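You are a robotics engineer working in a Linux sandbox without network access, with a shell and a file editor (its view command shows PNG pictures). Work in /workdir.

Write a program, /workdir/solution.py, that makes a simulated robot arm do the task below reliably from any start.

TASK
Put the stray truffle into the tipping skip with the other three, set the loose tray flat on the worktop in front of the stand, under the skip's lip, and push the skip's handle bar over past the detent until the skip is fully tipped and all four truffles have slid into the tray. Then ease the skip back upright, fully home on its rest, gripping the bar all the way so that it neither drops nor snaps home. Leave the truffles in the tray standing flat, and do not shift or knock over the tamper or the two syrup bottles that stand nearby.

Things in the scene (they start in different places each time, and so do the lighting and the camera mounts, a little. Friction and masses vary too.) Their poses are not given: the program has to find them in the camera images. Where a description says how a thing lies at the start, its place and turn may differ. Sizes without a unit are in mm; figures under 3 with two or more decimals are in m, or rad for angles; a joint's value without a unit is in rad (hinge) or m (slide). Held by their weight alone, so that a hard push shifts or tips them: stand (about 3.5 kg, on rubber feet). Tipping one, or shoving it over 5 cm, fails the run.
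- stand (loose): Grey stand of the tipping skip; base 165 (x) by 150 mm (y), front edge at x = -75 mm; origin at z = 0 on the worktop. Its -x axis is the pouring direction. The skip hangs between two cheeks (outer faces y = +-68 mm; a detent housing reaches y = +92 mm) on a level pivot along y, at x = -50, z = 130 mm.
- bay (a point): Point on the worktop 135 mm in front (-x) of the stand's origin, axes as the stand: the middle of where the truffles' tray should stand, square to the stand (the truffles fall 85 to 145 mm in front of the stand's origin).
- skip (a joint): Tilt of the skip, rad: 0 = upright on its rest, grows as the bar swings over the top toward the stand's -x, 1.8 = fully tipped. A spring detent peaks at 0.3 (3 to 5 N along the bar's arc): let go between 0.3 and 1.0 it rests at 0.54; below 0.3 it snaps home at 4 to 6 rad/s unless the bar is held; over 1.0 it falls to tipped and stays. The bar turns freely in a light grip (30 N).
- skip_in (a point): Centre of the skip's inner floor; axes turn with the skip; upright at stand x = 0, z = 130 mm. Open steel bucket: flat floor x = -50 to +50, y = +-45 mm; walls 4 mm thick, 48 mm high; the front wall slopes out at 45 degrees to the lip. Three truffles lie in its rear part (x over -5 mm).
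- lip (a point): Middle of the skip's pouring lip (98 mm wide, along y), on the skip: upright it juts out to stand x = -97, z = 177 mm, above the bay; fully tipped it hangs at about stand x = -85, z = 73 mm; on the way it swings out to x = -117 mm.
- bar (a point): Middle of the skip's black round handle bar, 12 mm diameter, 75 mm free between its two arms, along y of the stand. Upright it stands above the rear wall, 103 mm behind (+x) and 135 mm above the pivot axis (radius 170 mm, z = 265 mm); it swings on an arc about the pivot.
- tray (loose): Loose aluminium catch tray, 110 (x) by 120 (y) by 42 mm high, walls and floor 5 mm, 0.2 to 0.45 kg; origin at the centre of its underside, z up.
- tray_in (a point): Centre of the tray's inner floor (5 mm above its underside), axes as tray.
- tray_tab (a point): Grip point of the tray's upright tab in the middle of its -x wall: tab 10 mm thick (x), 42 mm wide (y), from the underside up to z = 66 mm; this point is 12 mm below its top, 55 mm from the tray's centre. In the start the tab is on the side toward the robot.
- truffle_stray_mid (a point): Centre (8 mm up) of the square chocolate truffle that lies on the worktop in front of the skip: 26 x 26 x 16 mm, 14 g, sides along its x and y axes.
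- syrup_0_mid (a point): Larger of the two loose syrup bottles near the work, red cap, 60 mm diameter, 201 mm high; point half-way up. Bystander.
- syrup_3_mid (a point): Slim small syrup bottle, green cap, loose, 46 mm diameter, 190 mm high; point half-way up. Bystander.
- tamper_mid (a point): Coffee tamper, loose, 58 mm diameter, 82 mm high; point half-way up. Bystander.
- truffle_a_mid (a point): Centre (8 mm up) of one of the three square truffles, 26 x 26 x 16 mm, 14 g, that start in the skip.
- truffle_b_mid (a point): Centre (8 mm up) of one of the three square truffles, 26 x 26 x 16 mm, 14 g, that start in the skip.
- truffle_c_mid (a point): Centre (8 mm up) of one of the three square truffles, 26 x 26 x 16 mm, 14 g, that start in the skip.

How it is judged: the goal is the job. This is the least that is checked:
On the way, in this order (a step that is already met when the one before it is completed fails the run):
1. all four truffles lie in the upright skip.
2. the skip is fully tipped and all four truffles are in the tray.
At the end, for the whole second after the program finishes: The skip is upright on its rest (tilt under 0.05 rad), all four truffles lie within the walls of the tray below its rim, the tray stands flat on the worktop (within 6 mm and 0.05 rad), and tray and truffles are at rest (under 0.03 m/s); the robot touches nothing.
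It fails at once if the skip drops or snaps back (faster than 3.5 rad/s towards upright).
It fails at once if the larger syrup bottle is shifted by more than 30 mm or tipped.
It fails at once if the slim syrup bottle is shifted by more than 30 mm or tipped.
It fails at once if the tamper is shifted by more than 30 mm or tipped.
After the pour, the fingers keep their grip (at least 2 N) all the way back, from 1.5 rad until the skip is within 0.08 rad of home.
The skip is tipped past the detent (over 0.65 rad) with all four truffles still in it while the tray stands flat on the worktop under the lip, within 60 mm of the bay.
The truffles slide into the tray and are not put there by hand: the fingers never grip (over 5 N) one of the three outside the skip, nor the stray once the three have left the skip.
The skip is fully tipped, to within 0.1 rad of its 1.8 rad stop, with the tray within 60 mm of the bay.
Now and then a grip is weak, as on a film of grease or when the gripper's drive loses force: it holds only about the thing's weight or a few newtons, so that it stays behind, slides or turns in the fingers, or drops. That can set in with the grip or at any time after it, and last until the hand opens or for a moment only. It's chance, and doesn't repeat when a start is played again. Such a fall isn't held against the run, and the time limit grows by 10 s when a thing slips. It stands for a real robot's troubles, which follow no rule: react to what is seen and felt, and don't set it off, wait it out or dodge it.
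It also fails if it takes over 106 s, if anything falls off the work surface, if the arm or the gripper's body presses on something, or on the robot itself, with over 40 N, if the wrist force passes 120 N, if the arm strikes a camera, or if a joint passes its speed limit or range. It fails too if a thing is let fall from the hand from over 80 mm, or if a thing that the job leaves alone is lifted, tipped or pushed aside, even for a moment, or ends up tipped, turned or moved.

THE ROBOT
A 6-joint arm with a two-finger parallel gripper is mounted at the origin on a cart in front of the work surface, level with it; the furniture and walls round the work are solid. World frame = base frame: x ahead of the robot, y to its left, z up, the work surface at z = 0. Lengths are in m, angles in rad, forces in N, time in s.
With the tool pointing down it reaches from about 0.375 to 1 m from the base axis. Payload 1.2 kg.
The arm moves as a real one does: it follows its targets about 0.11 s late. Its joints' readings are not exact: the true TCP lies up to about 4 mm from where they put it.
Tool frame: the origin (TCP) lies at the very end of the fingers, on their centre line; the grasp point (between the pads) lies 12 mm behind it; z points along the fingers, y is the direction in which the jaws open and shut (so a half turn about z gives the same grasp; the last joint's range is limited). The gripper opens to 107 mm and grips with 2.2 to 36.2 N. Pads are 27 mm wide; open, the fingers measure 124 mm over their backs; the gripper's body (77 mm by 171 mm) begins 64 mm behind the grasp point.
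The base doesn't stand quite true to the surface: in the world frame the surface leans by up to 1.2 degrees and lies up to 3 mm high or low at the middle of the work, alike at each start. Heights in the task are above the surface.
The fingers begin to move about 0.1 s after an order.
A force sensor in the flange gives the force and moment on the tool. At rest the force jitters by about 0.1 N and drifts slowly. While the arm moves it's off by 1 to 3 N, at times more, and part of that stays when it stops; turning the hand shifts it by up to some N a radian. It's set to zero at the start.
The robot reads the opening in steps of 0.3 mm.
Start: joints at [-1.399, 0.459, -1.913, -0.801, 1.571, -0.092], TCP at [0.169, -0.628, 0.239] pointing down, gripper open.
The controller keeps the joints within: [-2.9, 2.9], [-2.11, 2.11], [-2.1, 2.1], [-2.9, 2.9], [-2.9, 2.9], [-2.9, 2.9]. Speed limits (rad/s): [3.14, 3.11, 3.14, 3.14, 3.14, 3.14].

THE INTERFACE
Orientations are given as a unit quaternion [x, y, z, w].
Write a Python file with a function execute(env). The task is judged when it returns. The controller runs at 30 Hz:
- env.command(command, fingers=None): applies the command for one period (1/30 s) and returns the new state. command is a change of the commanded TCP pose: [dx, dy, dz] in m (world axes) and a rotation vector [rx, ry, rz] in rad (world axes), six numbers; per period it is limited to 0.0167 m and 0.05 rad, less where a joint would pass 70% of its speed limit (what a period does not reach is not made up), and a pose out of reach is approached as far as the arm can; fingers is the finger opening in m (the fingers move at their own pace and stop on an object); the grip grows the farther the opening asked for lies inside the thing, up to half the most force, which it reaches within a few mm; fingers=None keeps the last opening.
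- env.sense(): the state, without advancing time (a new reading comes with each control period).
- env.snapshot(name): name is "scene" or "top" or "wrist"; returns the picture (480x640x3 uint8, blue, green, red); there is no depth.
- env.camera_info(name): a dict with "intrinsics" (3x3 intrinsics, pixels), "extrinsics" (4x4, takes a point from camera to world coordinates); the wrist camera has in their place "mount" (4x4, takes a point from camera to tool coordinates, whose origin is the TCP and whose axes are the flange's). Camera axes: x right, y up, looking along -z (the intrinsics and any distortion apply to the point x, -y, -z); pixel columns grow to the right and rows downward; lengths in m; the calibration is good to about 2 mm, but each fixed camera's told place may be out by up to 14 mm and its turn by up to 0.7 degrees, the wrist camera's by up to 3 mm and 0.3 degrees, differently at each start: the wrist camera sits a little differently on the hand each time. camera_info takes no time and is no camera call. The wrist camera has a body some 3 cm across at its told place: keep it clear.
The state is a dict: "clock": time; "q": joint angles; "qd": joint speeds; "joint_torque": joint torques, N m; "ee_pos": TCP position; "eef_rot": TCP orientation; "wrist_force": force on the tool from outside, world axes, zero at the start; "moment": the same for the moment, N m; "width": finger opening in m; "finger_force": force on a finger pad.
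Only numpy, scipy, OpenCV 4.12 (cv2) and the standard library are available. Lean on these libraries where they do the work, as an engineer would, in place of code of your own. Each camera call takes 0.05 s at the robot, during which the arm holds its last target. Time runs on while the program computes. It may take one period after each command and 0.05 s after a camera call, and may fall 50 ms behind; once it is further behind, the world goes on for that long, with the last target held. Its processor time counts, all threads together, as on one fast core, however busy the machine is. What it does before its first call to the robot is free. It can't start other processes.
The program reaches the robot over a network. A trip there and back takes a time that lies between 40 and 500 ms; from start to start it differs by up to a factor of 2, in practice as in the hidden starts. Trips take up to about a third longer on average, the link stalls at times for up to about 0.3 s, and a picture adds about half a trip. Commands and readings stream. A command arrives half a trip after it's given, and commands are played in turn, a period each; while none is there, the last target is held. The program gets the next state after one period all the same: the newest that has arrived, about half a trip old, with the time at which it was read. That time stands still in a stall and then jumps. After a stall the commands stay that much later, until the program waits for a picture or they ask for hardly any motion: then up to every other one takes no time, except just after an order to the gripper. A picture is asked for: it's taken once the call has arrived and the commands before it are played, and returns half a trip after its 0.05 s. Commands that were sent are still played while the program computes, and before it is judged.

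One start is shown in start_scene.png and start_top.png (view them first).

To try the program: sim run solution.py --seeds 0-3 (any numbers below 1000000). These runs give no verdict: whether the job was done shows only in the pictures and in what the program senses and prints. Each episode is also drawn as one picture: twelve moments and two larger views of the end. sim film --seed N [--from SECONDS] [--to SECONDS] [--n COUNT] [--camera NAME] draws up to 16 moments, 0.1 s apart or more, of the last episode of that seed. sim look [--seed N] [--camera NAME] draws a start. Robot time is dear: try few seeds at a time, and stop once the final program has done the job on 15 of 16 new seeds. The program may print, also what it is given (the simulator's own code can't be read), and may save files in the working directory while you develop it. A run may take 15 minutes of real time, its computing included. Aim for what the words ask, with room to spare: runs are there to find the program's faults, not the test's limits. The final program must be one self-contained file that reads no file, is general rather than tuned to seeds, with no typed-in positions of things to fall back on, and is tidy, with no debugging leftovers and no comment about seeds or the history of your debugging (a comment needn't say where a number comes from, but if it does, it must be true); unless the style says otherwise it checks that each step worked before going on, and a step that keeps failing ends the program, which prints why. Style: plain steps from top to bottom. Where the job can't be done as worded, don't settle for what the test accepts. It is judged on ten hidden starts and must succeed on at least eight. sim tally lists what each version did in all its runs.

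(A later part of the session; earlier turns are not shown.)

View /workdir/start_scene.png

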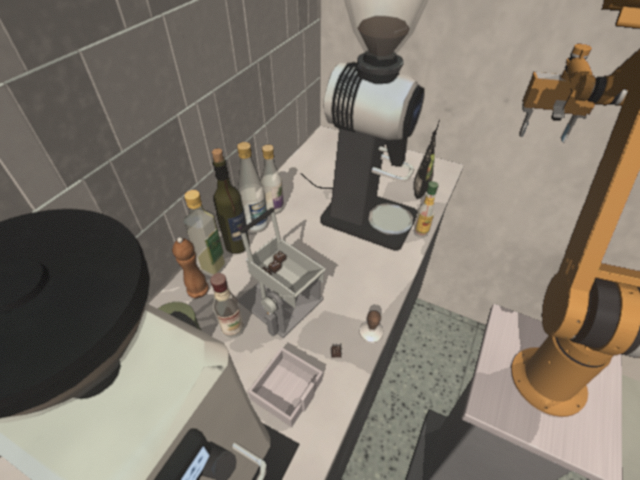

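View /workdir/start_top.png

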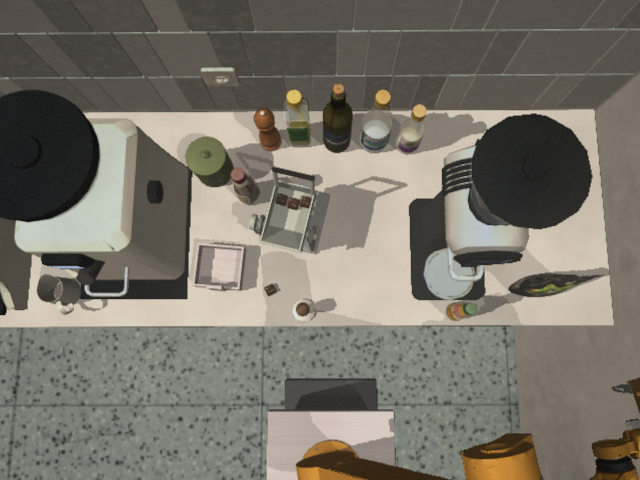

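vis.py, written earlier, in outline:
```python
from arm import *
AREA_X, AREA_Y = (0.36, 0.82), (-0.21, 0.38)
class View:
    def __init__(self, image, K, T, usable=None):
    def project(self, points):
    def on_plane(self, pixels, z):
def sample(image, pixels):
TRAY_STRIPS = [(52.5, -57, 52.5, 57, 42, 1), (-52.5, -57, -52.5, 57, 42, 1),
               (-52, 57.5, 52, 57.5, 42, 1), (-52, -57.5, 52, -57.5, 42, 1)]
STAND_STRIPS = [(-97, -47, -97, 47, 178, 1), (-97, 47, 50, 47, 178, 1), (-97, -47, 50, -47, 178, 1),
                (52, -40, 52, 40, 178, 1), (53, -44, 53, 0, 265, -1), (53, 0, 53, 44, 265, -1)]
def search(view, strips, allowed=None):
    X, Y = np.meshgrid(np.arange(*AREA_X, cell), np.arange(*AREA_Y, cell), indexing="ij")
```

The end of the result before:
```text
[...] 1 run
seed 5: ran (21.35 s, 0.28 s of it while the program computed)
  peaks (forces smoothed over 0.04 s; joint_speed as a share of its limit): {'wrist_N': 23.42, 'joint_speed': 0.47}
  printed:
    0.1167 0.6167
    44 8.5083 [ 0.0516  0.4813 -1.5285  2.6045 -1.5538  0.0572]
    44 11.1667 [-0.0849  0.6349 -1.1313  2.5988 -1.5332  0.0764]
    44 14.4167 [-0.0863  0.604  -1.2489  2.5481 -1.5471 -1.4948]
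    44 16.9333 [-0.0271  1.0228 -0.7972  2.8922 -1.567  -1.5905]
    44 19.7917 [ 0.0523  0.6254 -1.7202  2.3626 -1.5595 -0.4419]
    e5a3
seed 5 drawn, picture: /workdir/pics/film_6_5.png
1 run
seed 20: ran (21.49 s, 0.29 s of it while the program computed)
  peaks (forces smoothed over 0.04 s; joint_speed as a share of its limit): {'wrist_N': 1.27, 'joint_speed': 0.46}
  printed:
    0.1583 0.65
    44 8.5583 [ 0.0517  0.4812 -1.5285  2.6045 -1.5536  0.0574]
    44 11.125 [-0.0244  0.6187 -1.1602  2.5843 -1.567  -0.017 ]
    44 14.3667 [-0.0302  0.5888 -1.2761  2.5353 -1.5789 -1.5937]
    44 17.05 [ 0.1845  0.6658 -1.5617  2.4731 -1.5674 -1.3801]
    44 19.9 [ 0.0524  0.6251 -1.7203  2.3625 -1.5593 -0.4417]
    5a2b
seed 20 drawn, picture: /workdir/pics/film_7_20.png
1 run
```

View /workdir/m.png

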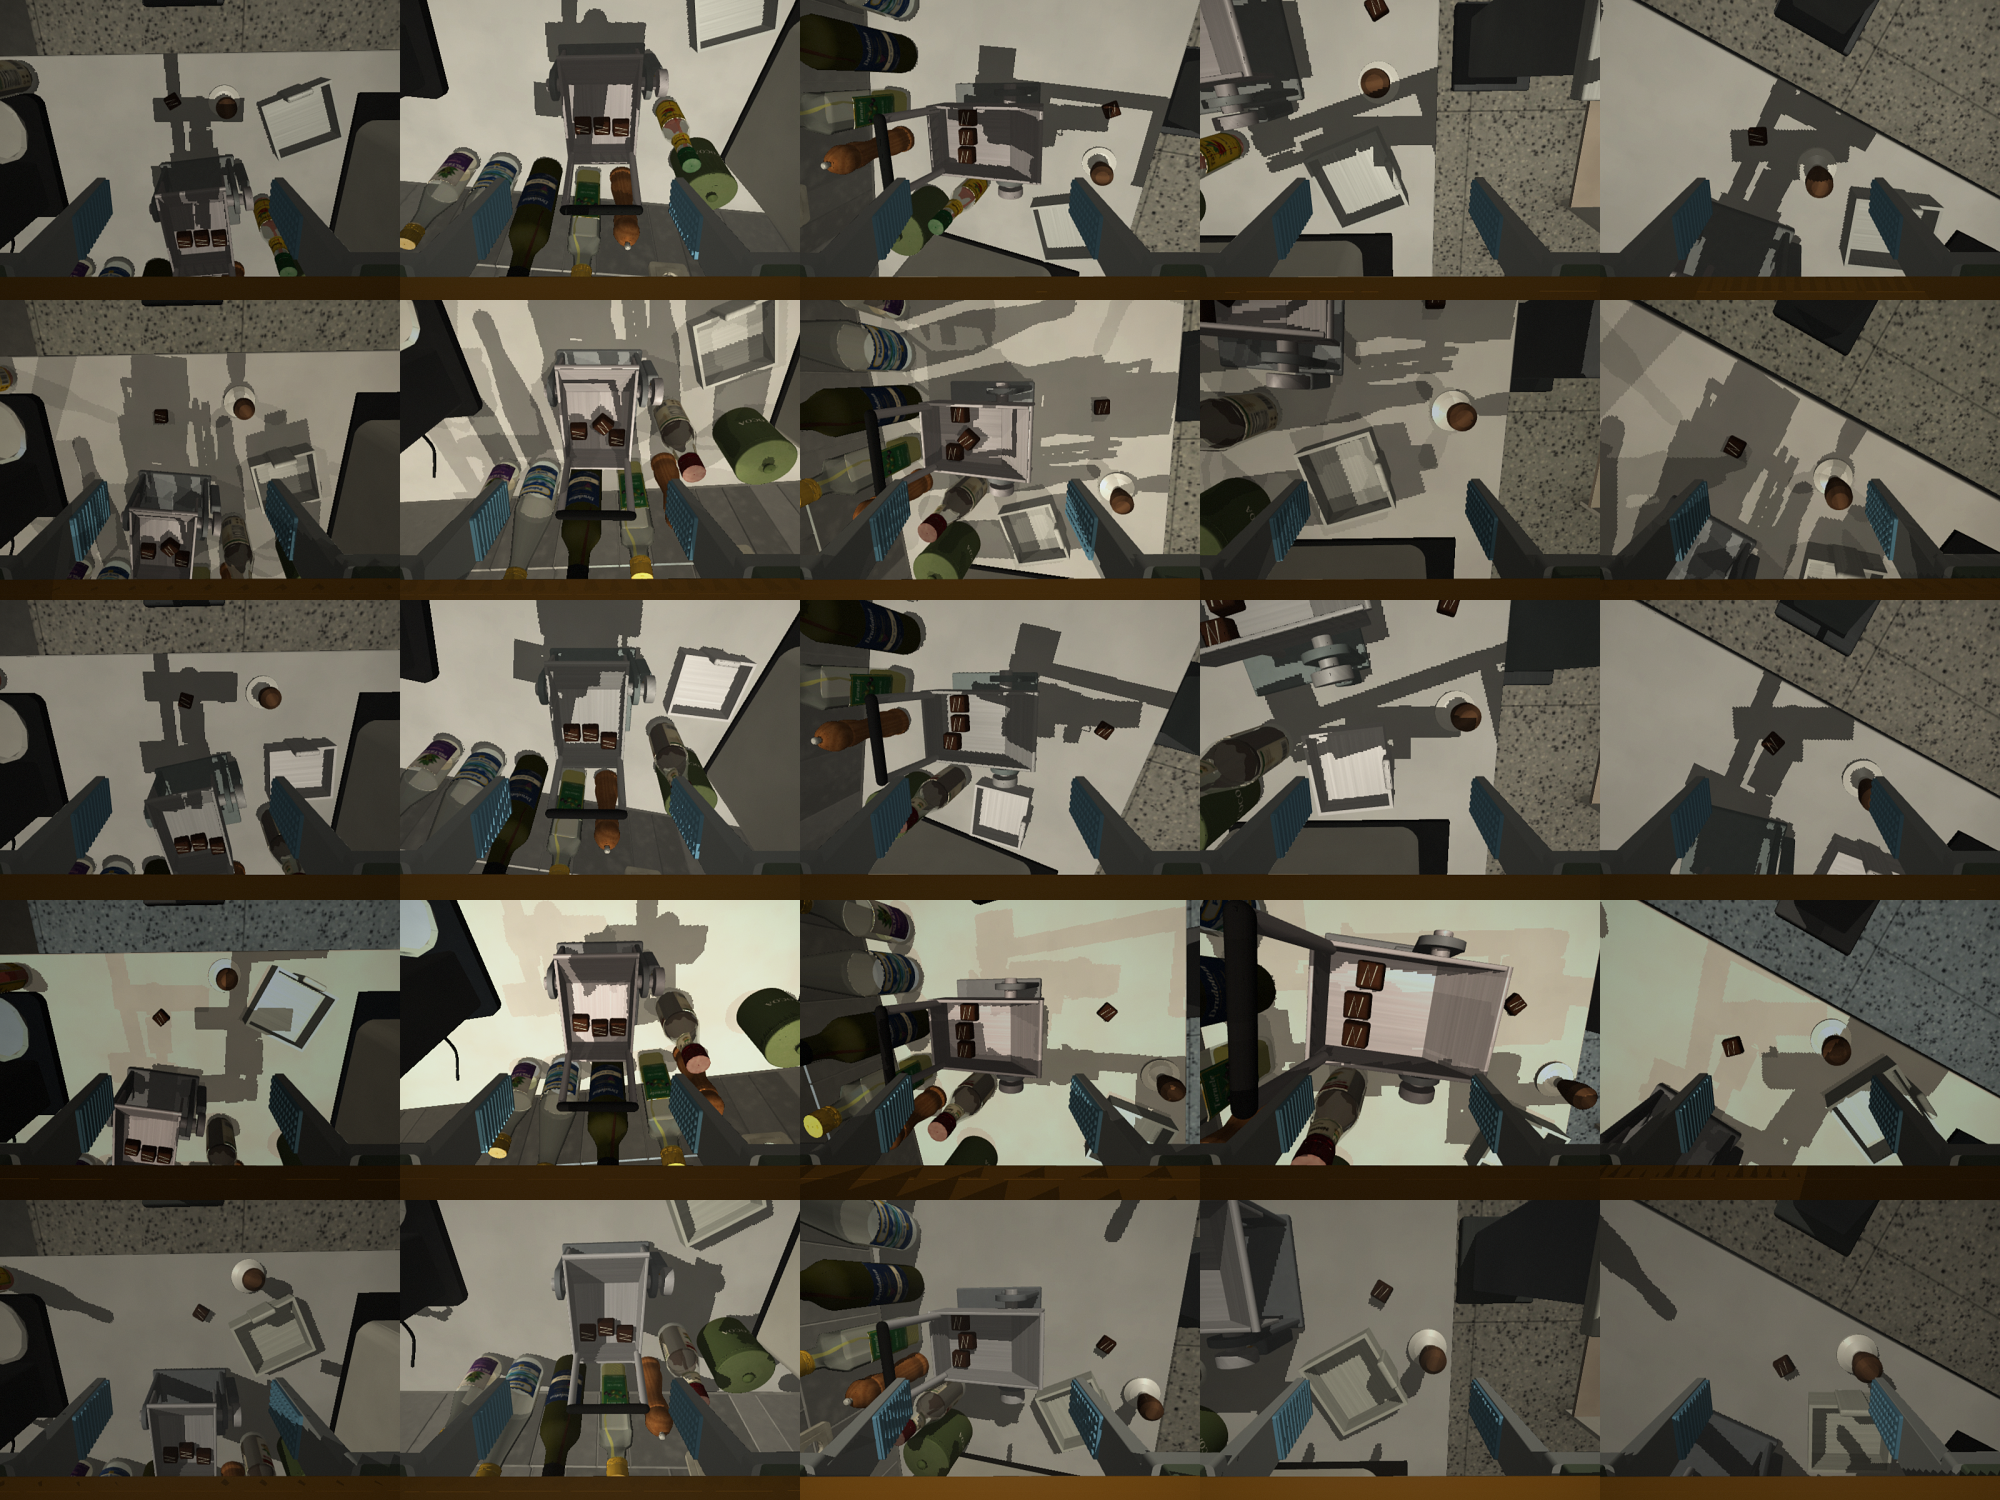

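```bash
cd /workdir; cat > fit.py <<'E'
from vis import *
from scipy.optimize import minimize

def mirrored(edges):
    return edges + [((a[0], -a[1], a[2]), (b[0], -b[1], b[2]), r) for a, b, r in edges]

# Edges in mm: (one end, other end, radius); a rod shows its two outlines.
STAND_EDGES = [((-97, -46, 177), (-97, 46, 177), 3), ((53, -42, 265), (53, 42, 265), 6),
               ((50, -36, 178), (50, 36, 178), 0), ((54, -36, 178), (54, 36, 178), 0),
               ((-50, -36, 130), (-50, 36, 130), 0)] + mirrored(
    [((-92, 45, 178), (46, 45, 178), 0), ((-92, 49, 178), (46, 49, 178), 0), ((53, 41.5, 185), (53, 41.5, 255), 4)])
TRAY_EDGES = [((50, -55, 42), (50, 55, 42), 0), ((55, -60, 42), (55, 60, 42), 0),
              ((-50, -19, 66), (-50, 19, 66), 0), ((-60, -19, 66), (-60, 19, 66), 0)] + mirrored(
    [((-50, 55, 42), (50, 55, 42), 0), ((-55, 60, 42), (55, 60, 42), 0),
     ((-50, 25, 42), (-50, 55, 42), 0), ((-55, 25, 42), (-55, 60, 42), 0)])

def edge_points(edges, eye):
    points, tangents, ids = [], [], []
    for i,(a, b, radius) in enumerate(edges):
        a, b = np.divide(a, 1000), np.divide(b, 1000)
        line = np.linspace(a, b, int(np.linalg.norm(b - a) / 0.005) + 2)
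        side = np.cross(b - a, a - eye)
        side *= radius / 1000 / np.linalg.norm(side)
        for j,offset in enumerate((side, -side) if radius else (0,)):
            points.append(line + offset)
            tangents.append(np.tile((b - a) / np.linalg.norm(b - a), (len(line), 1))); ids+=[2*i+j]*len(line)
    return np.vstack(points), np.vstack(tangents), np.array(ids)

def refine(views, edges, guess, lean=np.eye(4)):
    terms = []
    for view in views:
        points, tangents,_ = edge_points(edges, apply(np.linalg.inv(guess), view.eye))
        along = view.project(apply(guess, points + 0.001 * tangents)) - view.project(apply(guess, points))
        normals = along[:, ::-1] * (1, -1) / np.linalg.norm(along, axis=1, keepdims=True)
        slope = np.dstack(np.gradient(cv2.GaussianBlur(view.log, (0, 0), 0.7))[::-1]) * view.usable[..., None]
        terms.append((view, points, normals, slope))
    def placed(p):
        return guess @ pose(p[:3] / 1000, p[3] / 80)
    def score(T, offsets):
        total = 0
        for view, points, normals, slope in terms:
            across = np.abs((sample(slope, view.project(apply(T, points) + offsets[:, None])) * normals).sum(axis=2))
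            total = total + (across / (across + 0.04)).mean(axis=1)
        return total / len(terms)
    grid = np.mgrid[-7:8:1., -7:8:1., 0:1].reshape(3, -1).T
    trials = []
    for turn in (-4,-2,0,2,4):
        for z in (-4,0,4):
            s = score(placed(np.array([0, 0, z, turn])), grid @ guess[:3, :3].T / 1000)
            trials.append((s.max(), *grid[s.argmax(), :2], z, turn))
    start = np.array(max(trials)[1:])
    fit = minimize(lambda p: -score(placed(p), np.zeros((1, 3)))[0], start, method="Nelder-Mead",
                   options=dict(initial_simplex=start + np.eye(5, 4), xatol=0.05, fatol=1e-4))
    return placed(fit.x), -fit.fun

US=np.ones((480,640),np.uint8)
cv2.fillPoly(US,[np.array([(0,395),(40,395),(150,275),(192,275),(197,360),(135,438),(485,438),(418,350),(420,275),(465,275),(580,395),(640,395),(640,480),(0,480)])],0)
def draw(v,edges,T):
    o=cv2.resize((255*(v.image/220).clip(0,1)**.7).astype('uint8'),None,fx=3,fy=3,interpolation=cv2.INTER_CUBIC)
    P=v.project(apply(T,edge_points(edges,apply(np.linalg.inv(T),v.eye))[0]))*3+1
    for p in P: cv2.circle(o,p.round().astype(int),1,(0,0,255),-1)
    c=(P.max(0)+P.min(0))/2;n=int(np.ptp(P,axis=0).max()+60)
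    return cv2.resize(cv2.getRectSubPix(o,(n,n),tuple(c)),(400,400),interpolation=cv2.INTER_AREA)
if __name__=='__main__':
    import pickle,glob,os,time
    np.set_printoptions(precision=1,suppress=True,linewidth=200)
    C=[]
    for f in sorted(glob.glob('d/w_*'),key=os.path.getmtime):
        V=pickle.load(open(f,'rb'));W=[View(*v[1:4],US) for v in V[2:]];O=[]
        print(f,(np.linalg.inv(V[2][4])@V[2][3])[:3,3]*1000)
        for ids in ([1],[2],[1,2]):
            S,a=search(W[ids[0]],STAND_STRIPS);t=time.time();S2,b=refine([W[i] for i in ids],STAND_EDGES,S)
            print(' stand',ids,S[:3,3]*1000,'%.2f'%yaw_of(S),S2[:3,3]*1000,'%.3f  %.2f %.2f'%(yaw_of(S2),a,b),'%.2f'%(time.time()-t))
            if len(ids)==1:O.append(draw(W[ids[0]],STAND_EDGES,S2))
        for ids in ([0],[3]):
            T,a=search(W[ids[0]],TRAY_STRIPS,lambda X,Y:np.hypot(X-S[0,3],Y-S[1,3])>.16);T2,b=refine([W[i] for i in ids],TRAY_EDGES,T)
            print(' tray',ids,T[:3,3]*1000,'%.2f'%yaw_of(T),T2[:3,3]*1000,'%.3f  %.2f %.2f'%(yaw_of(T2),a,b))
            O.append(draw(W[ids[0]],TRAY_EDGES,T2))
        C.append(np.vstack(O))
    cv2.imwrite('m.png',np.hstack(C))
E
python3 fit.py
```

View /workdir/m.png

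```text
d/w_09a1.pkl [  79.9    4.5 -156.7]
 stand [1] [635.   82.5   0. ] 0.12 [637.3  83.1   3.9] 0.142  0.34 0.62 0.18
 stand [2] [645.  85.   0.] 0.12 [640.9  83.6   1.2] 0.126  0.36 0.60 0.18
 stand [1, 2] [635.   82.5   0. ] 0.12 [637.9  83.2   4. ] 0.143  0.34 0.59 0.33
 tray [0] [482.5 270.    0. ] 0.40 [480.6 262.6   1. ] 0.386  0.52 0.65
 tray [3] [490. 275.   0.] 0.40 [484.6 267.1   1.7] 0.451  0.31 0.38
d/w_39b9.pkl [  79.9    4.6 -156.7]
 stand [1] [670.   22.5   0. ] -0.08 [667.1  23.    3.8] -0.067  0.57 0.68 0.18
 stand [2] [675.   27.5   0. ] -0.08 [670.6  24.7   5.4] -0.080  0.61 0.64 0.19
 stand [1, 2] [670.   22.5   0. ] -0.08 [671.3  25.4   3.1] -0.082  0.57 0.60 0.35
 tray [0] [602.5 255.    0. ] 0.28 [600.5 252.9   3.8] 0.294  0.62 0.52
 tray [3] [605.  257.5   0. ] 0.28 [602.9 255.5   5.7] 0.303  0.72 0.59
d/w_511f.pkl [  79.9    4.5 -156.7]
 stand [1] [635.   87.5   0. ] 0.20 [639.5  80.3   3.3] 0.236  0.41 0.53 0.13
 stand [2] [647.5  80.    0. ] 0.28 [643.   75.6   2.8] 0.236  0.35 0.57 0.14
 stand [1, 2] [635.   87.5   0. ] 0.20 [642.5  81.4   1.4] 0.249  0.41 0.50 0.37
 tray [0] [587.5 282.5   0. ] 0.12 [581.2 278.4   7.4] 0.117  0.36 0.42
 tray [3] [585. 280.   0.] 0.12 [582.9 275.7   7.9] 0.112  0.46 0.51
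d/w_e5a3.pkl [  79.9    4.5 -156.7]
 stand [1] [665.   -7.5   0. ] -0.16 [665.2  -5.4   1.5] -0.140  0.49 0.69 0.20
 stand [2] [667.5 -10.    0. ] -0.16 [669.1 -10.1   0.6] -0.150  0.52 0.66 0.18
 stand [1, 2] [665.   -7.5   0. ] -0.16 [668.8 -10.2   1.1] -0.149  0.49 0.63 0.37
 tray [0] [460. 245.   0.] -0.44 [459.6 242.7   2.8] -0.450  0.54 0.65
 tray [3] [752.5 135.    0. ] -0.40 [760.3 135.5  -4.6] -0.461  0.33 0.29
d/w_5a2b.pkl [  79.9    4.5 -156.7]
 stand [1] [657.5  57.5   0. ] 0.00 [655.3  58.6   6.3] 0.024  0.51 0.67 0.20
 stand [2] [667.5  60.    0. ] 0.04 [661.4  59.1   2.7] 0.015  0.38 0.54 0.20
 stand [1, 2] [657.5  57.5   0. ] 0.00 [659.   59.3   4.1] 0.031  0.51 0.58 0.37
 tray [0] [512.5 217.5   0. ] 0.48 [508.5 216.4   7.1] 0.493  0.83 0.70
 tray [3] [512.5 220.    0. ] 0.48 [509.8 217.1   7.1] 0.496  0.85 0.63
```

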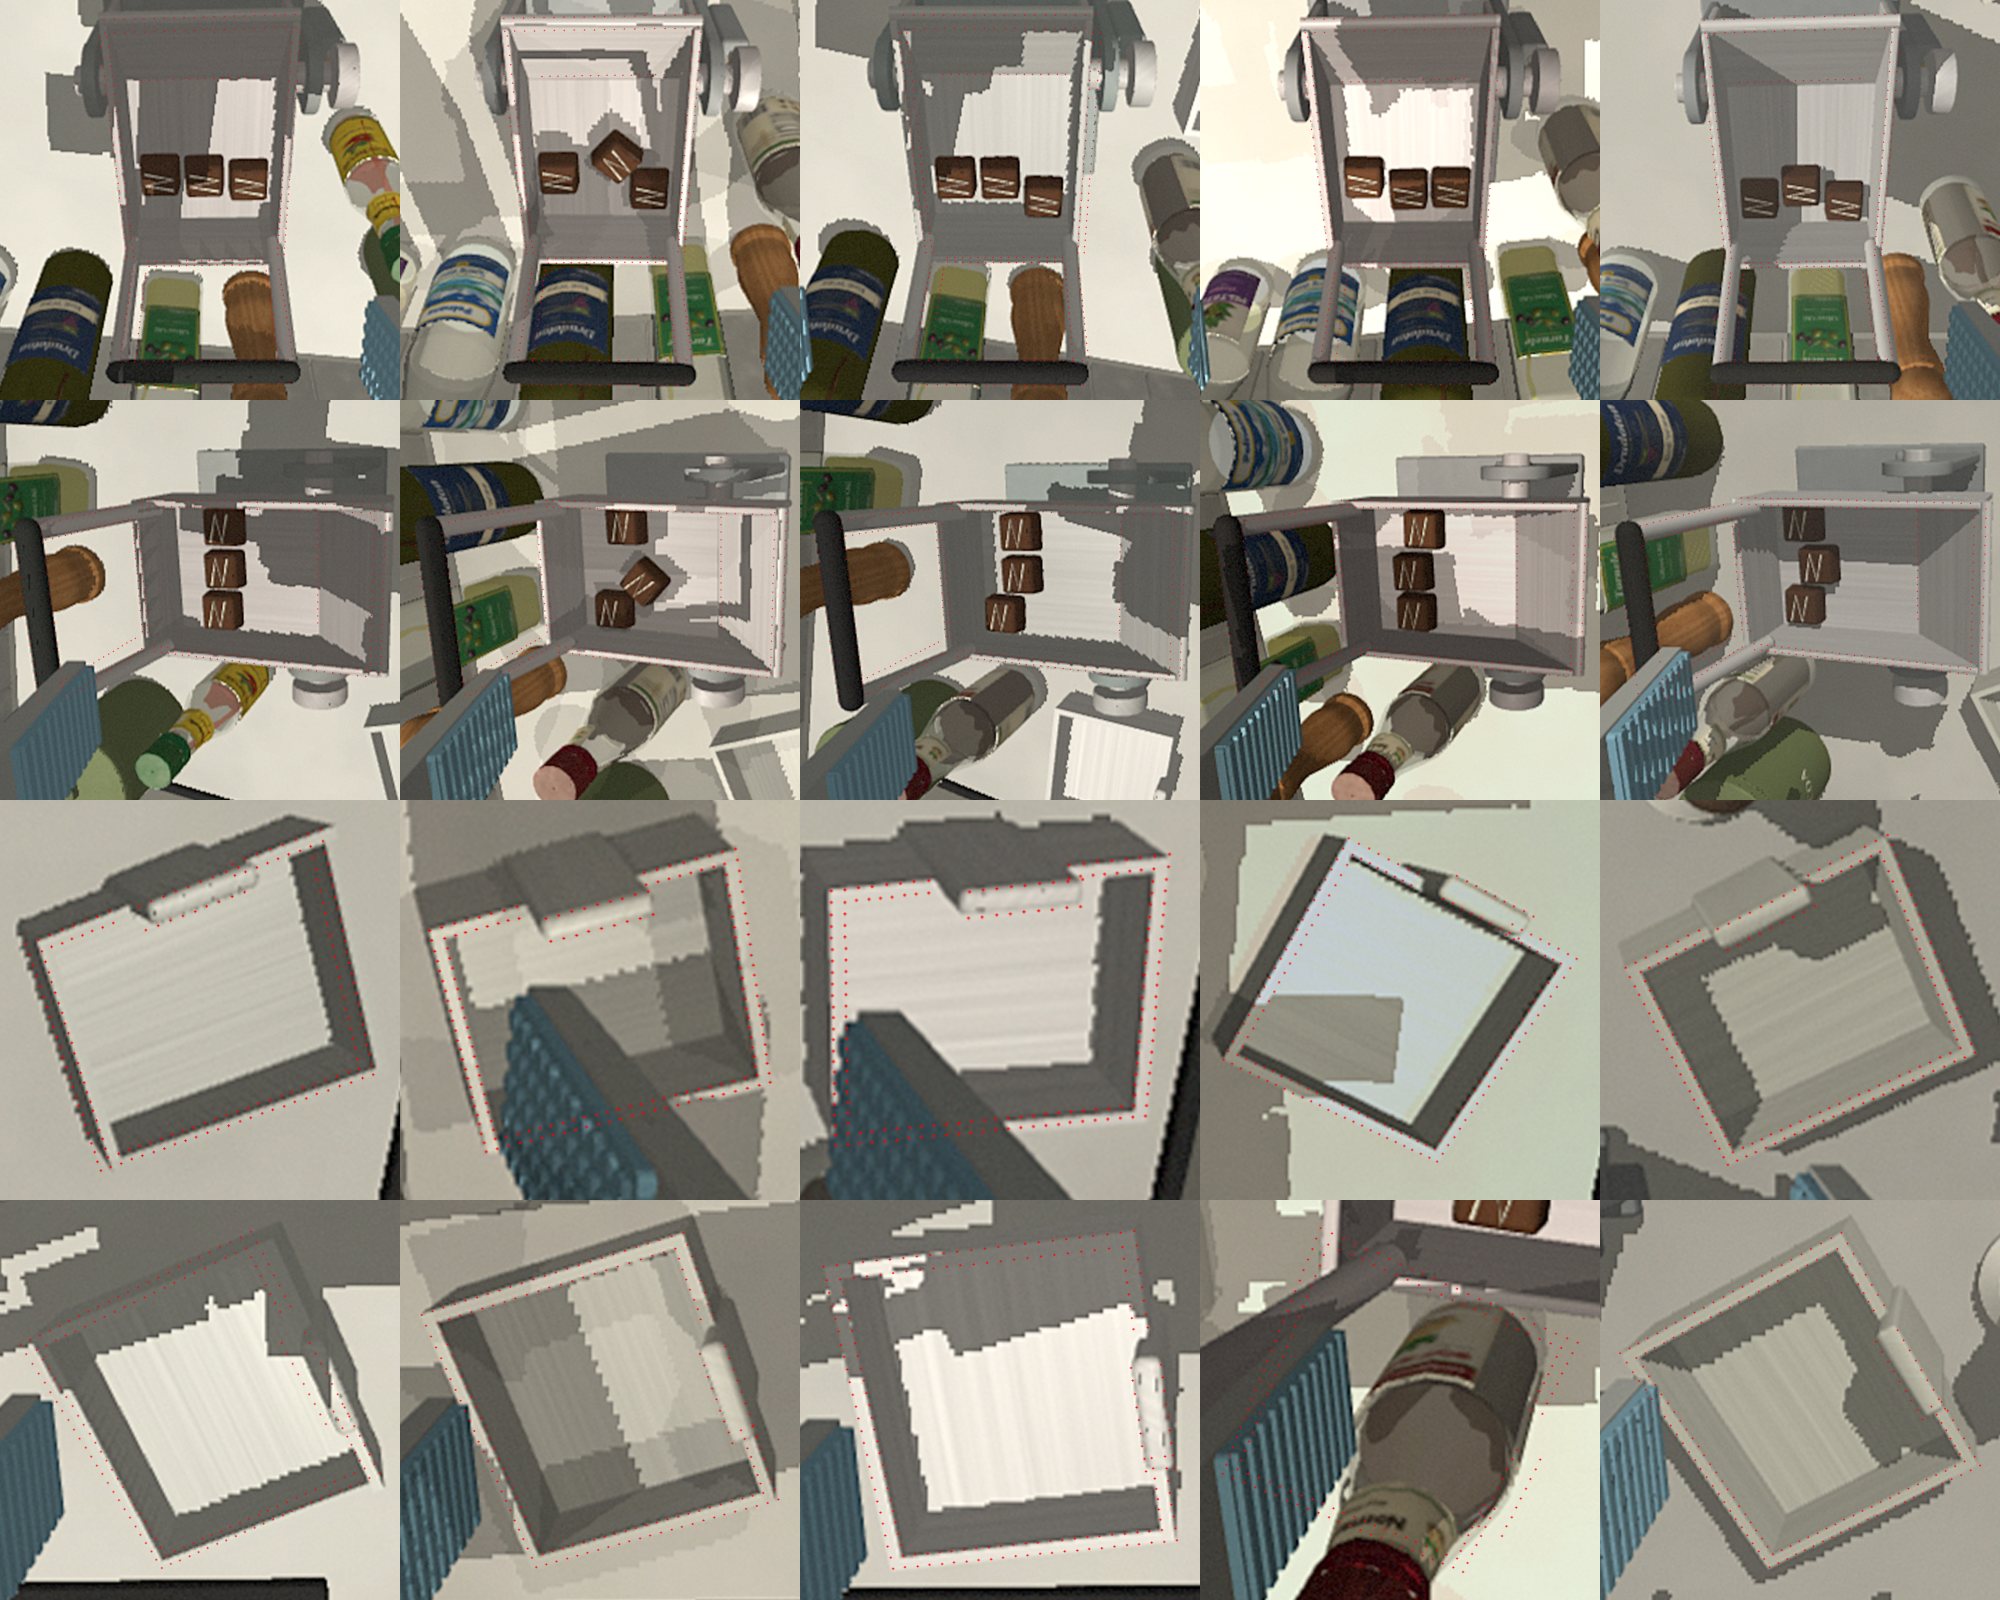

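```bash
cd /workdir; cat > t2.py <<'E'
from fit import *
import pickle,glob,os
np.set_printoptions(precision=1,suppress=True,linewidth=200)
O=[]
for f in sorted(glob.glob('d/[vw]_*'),key=os.path.getmtime):
    V=pickle.load(open(f,'rb'));print(f,V[2][2][[0,0,1],[0,2,2]])
    for v in V[2:]:
        b,g,r=cv2.split(cv2.GaussianBlur(v[1].astype('f'),(0,0),.7))
        m=((b>1.3*r+4)&(g>1.15*r)).astype('uint8');m[:270]=0;m[440:]=0;out=[]
        for x0,x1 in((100,200),(415,510)):
            c=max(cv2.findContours(m[:,x0:x1].copy(),0,1)[0],key=cv2.contourArea);M=cv2.moments(cv2.convexHull(c));out+=[x0+M['m10']/M['m00'],M['m01']/M['m00'],M['m00']]
        print('  ',np.array(out))
    O.append(cv2.resize(cv2.convertScaleAbs(V[2][1][260:],alpha=2),None,fx=1.5,fy=1.5))
cv2.imwrite('m.png',np.hstack([np.vstack(O[:3]),np.vstack(O[3:])]))
E
python3 t2.py
```

View /workdir/m.png

```text
d/v_1825.pkl [406.2 315.7 238.9]
   [ 150.4  354.8 4403.   458.9  352.9 3754. ]
   [ 150.5  354.8 4450.5  459.   352.7 3726.5]
   [ 150.5  354.8 4434.5  458.8  353.1 3801.5]
   [ 158.7  352.7 6024.   459.   352.7 3731. ]
   [ 150.3  355.1 4428.   459.   352.7 3735. ]
   [ 150.3  354.9 4399.   458.9  352.6 3740.5]
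d/w_09a1.pkl [406.2 315.7 238.9]
   [ 147.   350.5 4479.5  457.4  349.5 3701. ]
   [ 148.4  348.3 4720.   457.4  349.7 3763.5]
   [ 147.2  350.4 4503.   457.5  349.2 3699.5]
   [ 147.   350.5 4476.5  457.4  349.2 3710.5]
   [ 147.2  350.7 4525.   457.5  349.1 3690. ]
d/w_39b9.pkl [406.2 315.7 238.9]
   [ 143.   353.2 4514.5  450.5  351.5 3513.5]
   [ 143.2  353.2 4527.5  450.5  351.2 3493. ]
   [ 143.   353.3 4533.5  450.4  351.2 3547.5]
   [ 143.   353.1 4493.5  450.8  351.  3440.5]
   [ 143.1  353.  4478.5  450.6  351.3 3496.5]
d/w_511f.pkl [406.2 315.7 238.9]
   [ 145.2  348.1 4616.5  458.5  347.7 3793.5]
   [ 152.8  343.3 5902.5  458.4  347.7 3844.5]
   [ 145.4  347.8 4657.   458.5  347.3 3753.5]
   [ 145.2  348.1 4618.   458.6  347.6 3761. ]
   [ 145.4  348.  4664.   458.5  347.5 3763. ]
d/w_e5a3.pkl [406.2 315.7 238.9]
   [ 150.9  341.6 4188.5  457.5  341.5 3508. ]
   [ 151.1  341.6 4274.5  457.3  341.3 3546. ]
   [ 151.2  341.3 4281.   457.5  341.5 3517.5]
   [ 151.2  341.5 4214.5  457.2  341.3 3527.5]
   [ 151.1  341.6 4240.   457.4  341.2 3531.5]
d/w_5a2b.pkl [406.2 315.7 238.9]
   [ 146.   351.6 4306.5  457.2  348.8 3690.5]
   [ 152.8  343.7 5229.5  457.5  349.4 3669.5]
   [ 147.   350.5 4542.   457.7  348.9 3683. ]
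   [ 147.1  350.6 4524.   457.4  348.9 3731. ]
   [ 147.   350.5 4469.5  457.5  349.4 3740.5]
```

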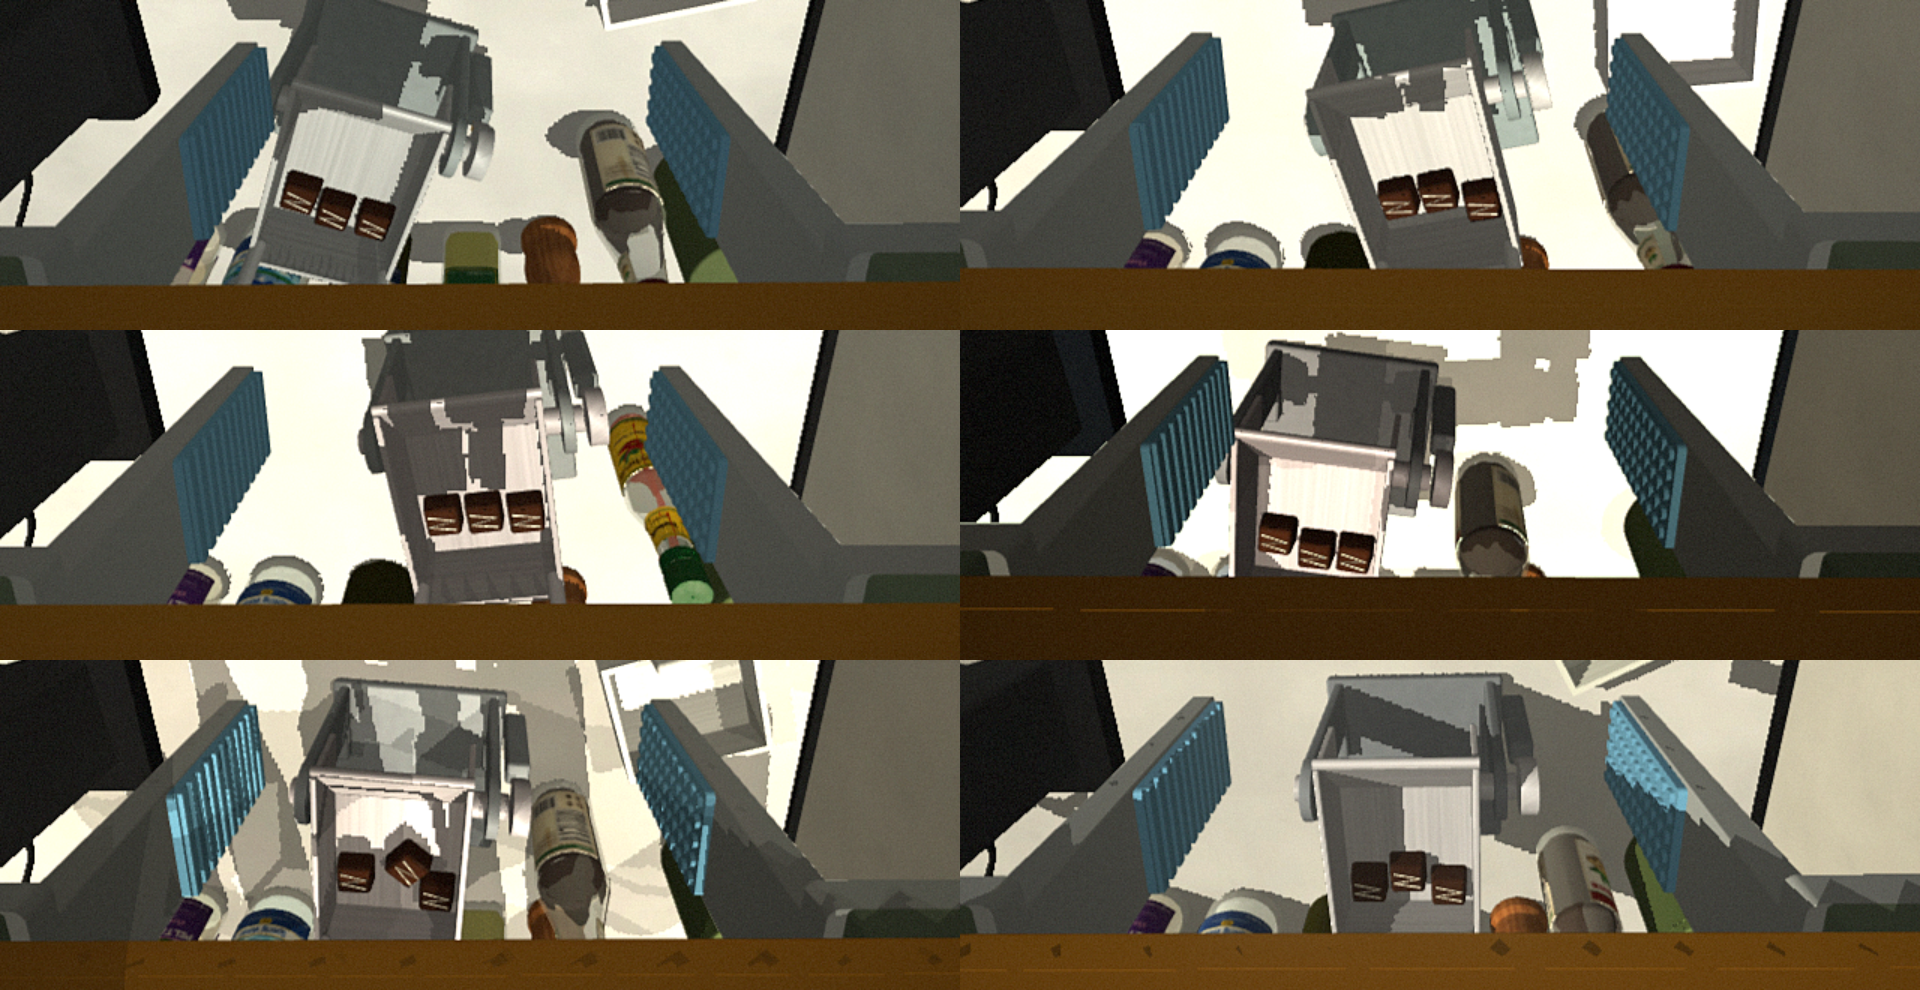

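```bash
cd /workdir; cat > fit2.py <<'E'
from vis import *
from fit import US
from scipy.optimize import minimize
import pickle,glob,os,time
np.set_printoptions(precision=1,suppress=True,linewidth=200)
def pads(image):
    blue, green, red = cv2.split(cv2.GaussianBlur(image.astype(np.float32), (0, 0), 0.7))
    mask = ((blue > 1.3 * red + 4) & (green > 1.15 * red) & (US == 0)).astype(np.uint8)
    two = sorted(cv2.findContours(mask, cv2.RETR_EXTERNAL, cv2.CHAIN_APPROX_SIMPLE)[0], key=cv2.contourArea)[-2:]
    return np.array(sorted((m["m10"] / m["m00"], m["m01"] / m["m00"]) for m in (cv2.moments(cv2.convexHull(c)) for c in two)))
def both_sides(edges):
    return edges + [(kind, np.multiply(a, (1, -1, 1)), np.multiply(b, (1, -1, 1)), c if kind == "rod" else (c[0], -c[1])) for kind, a, b, c in edges]
def models(m):
    lx,lz,lr,ay,ar,rz,t0,t1,tz,yi,yo,xi,xo=m
    S=[("rod",(lx, -46, lz), (lx, 46, lz), lr), ("rod",(53, -42, 265), (53, 42, 265), 6),
       ("top",(xi, -36, rz), (xi, 36, rz), (-1,0)), ("top",(xo, -36, rz), (xo, 36, rz), (1,0))] + both_sides(
       [("top",(-92, yi, rz), (46, yi, rz), (0,-1)), ("top",(-92, yo, rz), (46, yo, rz), (0,1)), ("rod",(53, ay, 185), (53, ay, 255), ar)])
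    T=[("top",(50, -55, 42), (50, 55, 42), (-1,0)), ("top",(55, -60, 42), (55, 60, 42), (1,0)),
       ("top",(t0, -18, tz), (t0, 18, tz), (1,0)), ("top",(t1, -18, tz), (t1, 18, tz), (-1,0)),("foot",(55, -60, 0), (55, 60, 0), (1,0))] + both_sides(
       [("top",(-50, 55, 42), (50, 55, 42), (0,-1)), ("top",(-55, 60, 42), (55, 60, 42), (0,1)),("foot",(-55, 60, 0), (55, 60, 0), (0,1)),
        ("top",(-50, 27, 42), (-50, 55, 42), (1,0)), ("top",(-55, 27, 42), (-55, 60, 42), (-1,0)),("foot",(-55, 27, 0), (-55, 60, 0), (-1,0))])
    return S,T
M0=np.array([-97,177,3,42.5,5,178,-50,-60,65.5,45,49,50,54.])
def edge_points(edges, eye):
    """Points on the edges that face the eye: position, direction, bright side (zero if unknown)."""
    rows = []
    for kind, a, b, detail in edges:
        a, b = np.divide(a, 1000), np.divide(b, 1000)
        if kind == "rod":
            side = np.cross(b - a, a - eye)
            side *= detail / 1000 / np.linalg.norm(side)
            lines = [(side, 0 * UP), (-side, 0 * UP)]
        else:
            normal = np.r_[detail, 0.0]
            if normal @ (eye - a) > 0.015:
                lines = [(0, normal if kind == "foot" else -normal)]
            else:
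                lines = [(0, 0 * UP)] if kind == "top" else []
        for offset, bright in lines:
            rows.append(np.array([(p + offset, b - a, bright) for p in np.linspace(a, b, int(np.linalg.norm(b - a) / 0.005+.01) + 2)]))
    return rows
def terms_of(view,rows,T):
    points,tangents,bright=rows.transpose(1,0,2)
    at, ahead, beside = (view.project(apply(T, points + 0.001 * d)) for d in (0, tangents, bright))
    normals = (ahead - at)[:, ::-1] * (1, -1) / np.linalg.norm(ahead - at, axis=1, keepdims=True)
    return points,normals,np.sign(((beside - at) * normals).sum(axis=1))
def refine(views, edges, guess, zs=(0,)):
    terms = []
    for view in views:
        slope = np.dstack(np.gradient(cv2.GaussianBlur(view.log, (0, 0), 0.7))[::-1]) * view.usable[..., None]
        terms.append((view, *terms_of(view,np.concatenate(edge_points(edges, apply(np.linalg.inv(guess), view.eye))),guess), slope))
    def placed(p):
        return guess @ pose(p[:3] / 1000, p[3] / 80)
    def score(T, offsets):
        total = 0
        for view, points, normals, signs,slope in terms:
            across = (sample(slope, view.project(apply(T, points) + offsets[:, None])) * normals).sum(axis=2)
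            across=across/(np.abs(across)+.03)
            total = total + np.where(signs==0,.7*np.abs(across),np.maximum(across*signs,-.2*across*signs)).mean(axis=1)
        return total / len(terms)
    grid = np.mgrid[-8:9:1., -8:9:1., 0:1].reshape(3, -1).T
    trials = []
    for turn in (-4,-2,0,2,4):
        for z in zs:
            s = score(placed(np.array([0, 0, z, turn])), grid @ guess[:3, :3].T / 1000)
            trials.append((s.max(), *grid[s.argmax(), :2], z, turn))
    start = np.array(max(trials)[1:])
    fit = minimize(lambda p: -score(placed(p), np.zeros((1, 3)))[0], start, method="Nelder-Mead",
                   options=dict(initial_simplex=start + np.eye(5, 4), xatol=0.05, fatol=1e-4))
    return placed(fit.x), -fit.fun
Vs=[pickle.load(open(f,'rb')) for f in sorted(glob.glob('d/[vw]_*'),key=os.path.getmtime)]
MT=np.linalg.inv(Vs[0][2][4])@Vs[0][2][3];K=Vs[0][2][2]
PX=np.array([pads(V[2][1]) for V in Vs])
v=View(Vs[0][2][1],K,MT);r=v.on_plane(PX.mean(0),0)-v.eye
PAD=v.eye+r*((np.array([-.0545,.0545])-v.eye[1])/r[:,1])[:,None];print(PAD*1000)
def mount(px,PAD): return shifted(MT,least_squares(lambda d:(v.project(PAD-d)-px).ravel(),np.zeros(3)).x)
if __name__=='__main__':
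    E=[]
    for k,V in enumerate(Vs):
        M=mount(PX[k],PAD);print((M-MT)[:3,3]*1000)
        W=[View(x[1],K,x[4]@M,US) for x in V[2:]]
        si,ti=([3,4],[0,1,2,5]) if k==0 else ([1,2],[0] if k==4 else [0,3])
        S,_=search(W[si[0]],STAND_STRIPS);T,_=search(W[0],TRAY_STRIPS,lambda X,Y:np.hypot(X-S[0,3],Y-S[1,3])>.16)
        out=[]
        for P,ids,e in((S,si,0),(T,ti,1)):
            for i in [[i] for i in ids]+[ids]:
                Q,b=refine([W[j] for j in i],models(M0)[e],P,(0,3,6));print('  ',e,i,Q[:3,3]*1000,'%.3f %.2f'%(yaw_of(Q),b))
            out.append((Q,ids))
        E.append((W,M,[x[4] for x in V[2:]],out))
    n=len(E);NS=2+3+3+2+13
    sig=np.r_[[15]*2,[2]*3,[4]*3,4,20,[1.5]*13,np.tile([2.5]*3+[30]*8,n)]
    def proj(p,k,e,i):
        W,M,tools,out=E[k];q=p[NS+11*k:NS+11*k+11]/1000;g=p/1000
        C=tools[i]@shifted(M,g[2:5])@pose((0,0,0),*(g[5:8]+q[:3]))
        o=q[3+4*e:7+4*e];P=pose(out[e][0][:3,3]+o[:3],0,g[0],g[1])@pose(yaw=yaw_of(out[e][0])+o[3])
        eye0=apply(np.linalg.inv(out[e][0]),W[i].eye)
        rows=edge_points(models(M0+p[10:NS])[e],eye0);res=[]
        for r in rows:
            c=(apply(P,r[:,0])-C[:3,3])@(C[:3,:3]*(1,-1,-1));x=c[:,:2]/c[:,2:]
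            res.append(x*(1+g[8]+g[9]*(x**2).sum(1,keepdims=True))*K[0,0]+K[:2,2])
        return rows,res,P
    p=np.zeros(len(sig))
    for it in range(4):
        obs=[]
        for k,(W,M,tools,out) in enumerate(E):
            for e in (0,1):
                for i in out[e][1]:
                    rows,px,P=proj(p,k,e,i);sl=np.dstack(np.gradient(W[i].log)[::-1])*US[...,None];L=[]
                    for j,(r,u) in enumerate(zip(rows,px)):
                        _,nr,sg=terms_of(W[i],r,P);d=np.arange(-2.5,2.6,.1)
                        a=(sample(sl,u+d[:,None,None]*nr)*nr).sum(2);a=a/(abs(a)+.1)
                        for part in np.array_split(np.arange(len(u)),max(1,len(u)//7)):
                            pr=np.where(sg==0,abs(a),a*sg)[:,part].mean(1);b=pr.argmax()
                            if 0<b<len(d)-1 and pr[b]>.15: m=part[len(part)//2];L.append((j,m,nr[m],u[m]+d[b]*nr[m]))
                    obs.append((k,e,i,L))
        cache={}
        def f(p):
            R=[]
            for k,e,i,L in obs:
                key=(k,e,i,p[:NS].tobytes(),p[NS+11*k:NS+11*k+11].tobytes())
                if key not in cache: px=proj(p,k,e,i)[1];cache[key]=[(px[j][m]-u)@nr/.4 for j,m,nr,u in L]
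                R+=cache[key]
            R=np.array(R);return np.r_[np.sign(R)*np.sqrt(np.log1p(R*R)),p/sig]
        r=least_squares(f,p,max_nfev=12,x_scale=sig);p=r.x
        print(len(r.fun),np.median(abs(r.fun))*.4,'lean',p[:2],'d',p[2:5],'rot',p[5:8],'f,k',p[8:10],'\n',M0+p[10:NS])
    for k in range(n): print(p[NS+11*k:][:3],[proj(p,k,e,E[k][3][e][1][0])[2][:3,3]*1000 for e in (0,1)])
E
time python3 fit2.py
```

```text
[[  2.1 -54.5 -31.3]
 [  1.8  54.5 -29.7]]
[ 1.8 -1.   0. ]
   0 [3] [653.7  -9.1   5.4] -0.326 0.47
   0 [4] [656.   -9.7   6.5] -0.324 0.51
   0 [3, 4] [655.2  -9.6   6.8] -0.327 0.46
   1 [0] [521.2 234.7   6.1] 0.242 0.61
   1 [1] [521.5 236.    5.3] 0.242 0.70
   1 [2] [519.8 233.7   5.7] 0.242 0.56
   1 [5] [524.1 236.4   6.3] 0.240 0.59
   1 [0, 1, 2, 5] [521.8 235.9   3.5] 0.242 0.55
[ 0.  -0.1  0.4]
   0 [1] [638.1  83.6   2.6] 0.151 0.53
   0 [2] [636.   81.7   7.2] 0.136 0.52
   0 [1, 2] [637.9  83.1   3.7] 0.145 0.51
   1 [0] [479.1 267.4   0.1] 0.388 0.63
   1 [3] [480.7 268.2   4. ] 0.390 0.48
   1 [0, 3] [480.3 268.    3. ] 0.389 0.51
[ 1.4  1.9 -0.7]
   0 [1] [664.4  25.    5.5] -0.086 0.60
   0 [2] [666.8  23.2   6.3] -0.081 0.56
   0 [1, 2] [668.8  24.2   2.9] -0.078 0.54
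   1 [0] [598.9 254.6   5. ] 0.293 0.55
   1 [3] [601.7 254.5   5.8] 0.302 0.60
   1 [0, 3] [601.5 255.4   3.5] 0.297 0.55
[-1.4 -0.   1.4]
   0 [1] [636.5  75.8   7.4] 0.236 0.54
   0 [2] [643.   83.9  -0.3] 0.241 0.38
   0 [1, 2] [636.9  80.2   6.5] 0.221 0.36
   1 [0] [582.6 277.9   6.6] 0.114 0.45
   1 [3] [583.2 276.9   6.6] 0.111 0.46
   1 [0, 3] [582.8 277.3   6.7] 0.113 0.45
[-1.9 -0.8 -2. ]
   0 [1] [666.6  -6.    3.5] -0.134 0.58
   0 [2] [666.3  -8.4   6.3] -0.145 0.57
   0 [1, 2] [670.4  -7.    0.8] -0.137 0.54
   1 [0] [461.3 242.1   4.9] -0.450 0.65
   1 [0] [461.3 242.1   4.9] -0.450 0.65
[-0.1  0.1  0.7]
   0 [1] [655.4  58.7   5.9] 0.025 0.56
   0 [2] [656.9  58.5   6.3] 0.028 0.48
   0 [1, 2] [656.2  58.7   5.5] 0.027 0.52
   1 [0] [509.5 217.2   4.6] 0.492 0.60
   1 [3] [510.5 218.3   4.5] 0.496 0.58
   1 [0, 3] [509.8 217.5   5.2] 0.493 0.58
698 0.1812804692915941 lean [-9.5 12.1] d [-2.4  0.8 -2.6] rot [-4.5  0.2  4.8] f,k [-0.3  3.5] 
 [-98.  176.7   2.6  43.5   5.  175.5 -49.9 -59.6  64.8  45.3  49.   51.7  55.6]
732 0.16891750560529736 lean [-11.5  14.2] d [-2.3  1.2 -1.8] rot [-4.   0.7  4.3] f,k [-1.  0.] 
 [-98.  176.6   2.2  44.    5.1 175.  -49.9 -59.4  64.5  45.3  49.1  52.1  56.1]
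738 0.1772391809714162 lean [-11.4  14.7] d [-2.5  1.2 -1.8] rot [-3.5  0.6  4.4] f,k [-1.4 -0.3] 
 [-97.5 176.2   1.9  44.    5.2 174.8 -49.9 -59.4  64.7  45.3  49.   52.5  56.5]
731 0.172209371955014 lean [-11.7  14.9] d [-2.5  1.2 -1.9] rot [-3.5  0.4  4.4] f,k [-1.3 -0.3] 
 [-97.8 176.2   1.8  43.9   5.1 174.8 -49.9 -59.4  64.6  45.3  49.   52.4  56.3]
[-2.7 -1.6 -0.3] [array([657. ,  -5.5,   6.2]), array([523.5, 238.2,   5.8])]
[-0.8 -0.8  0.8] [array([636.7,  86.1,   7.6]), array([480. , 268.8,   6.1])]
[-1.7 -0.8 -1.3] [array([669. ,  28.3,   6.7]), array([601.5, 256.4,   6.8])]
[3.4 2.  0.6] [array([638.4,  82.8,   8.9]), array([583.4, 278.3,   8.1])]
[ 0.7  0.8 -0.5] [array([669.3,  -3.4,   6. ]), array([463.4, 244.2,   4.3])]
[-0.4  0.5  2.3] [array([659.2,  62.5,   6.2]), array([510.2, 218.7,   5.8])]

real	2m59.491s
user	3m14.633s
sys	0m1.841s
```

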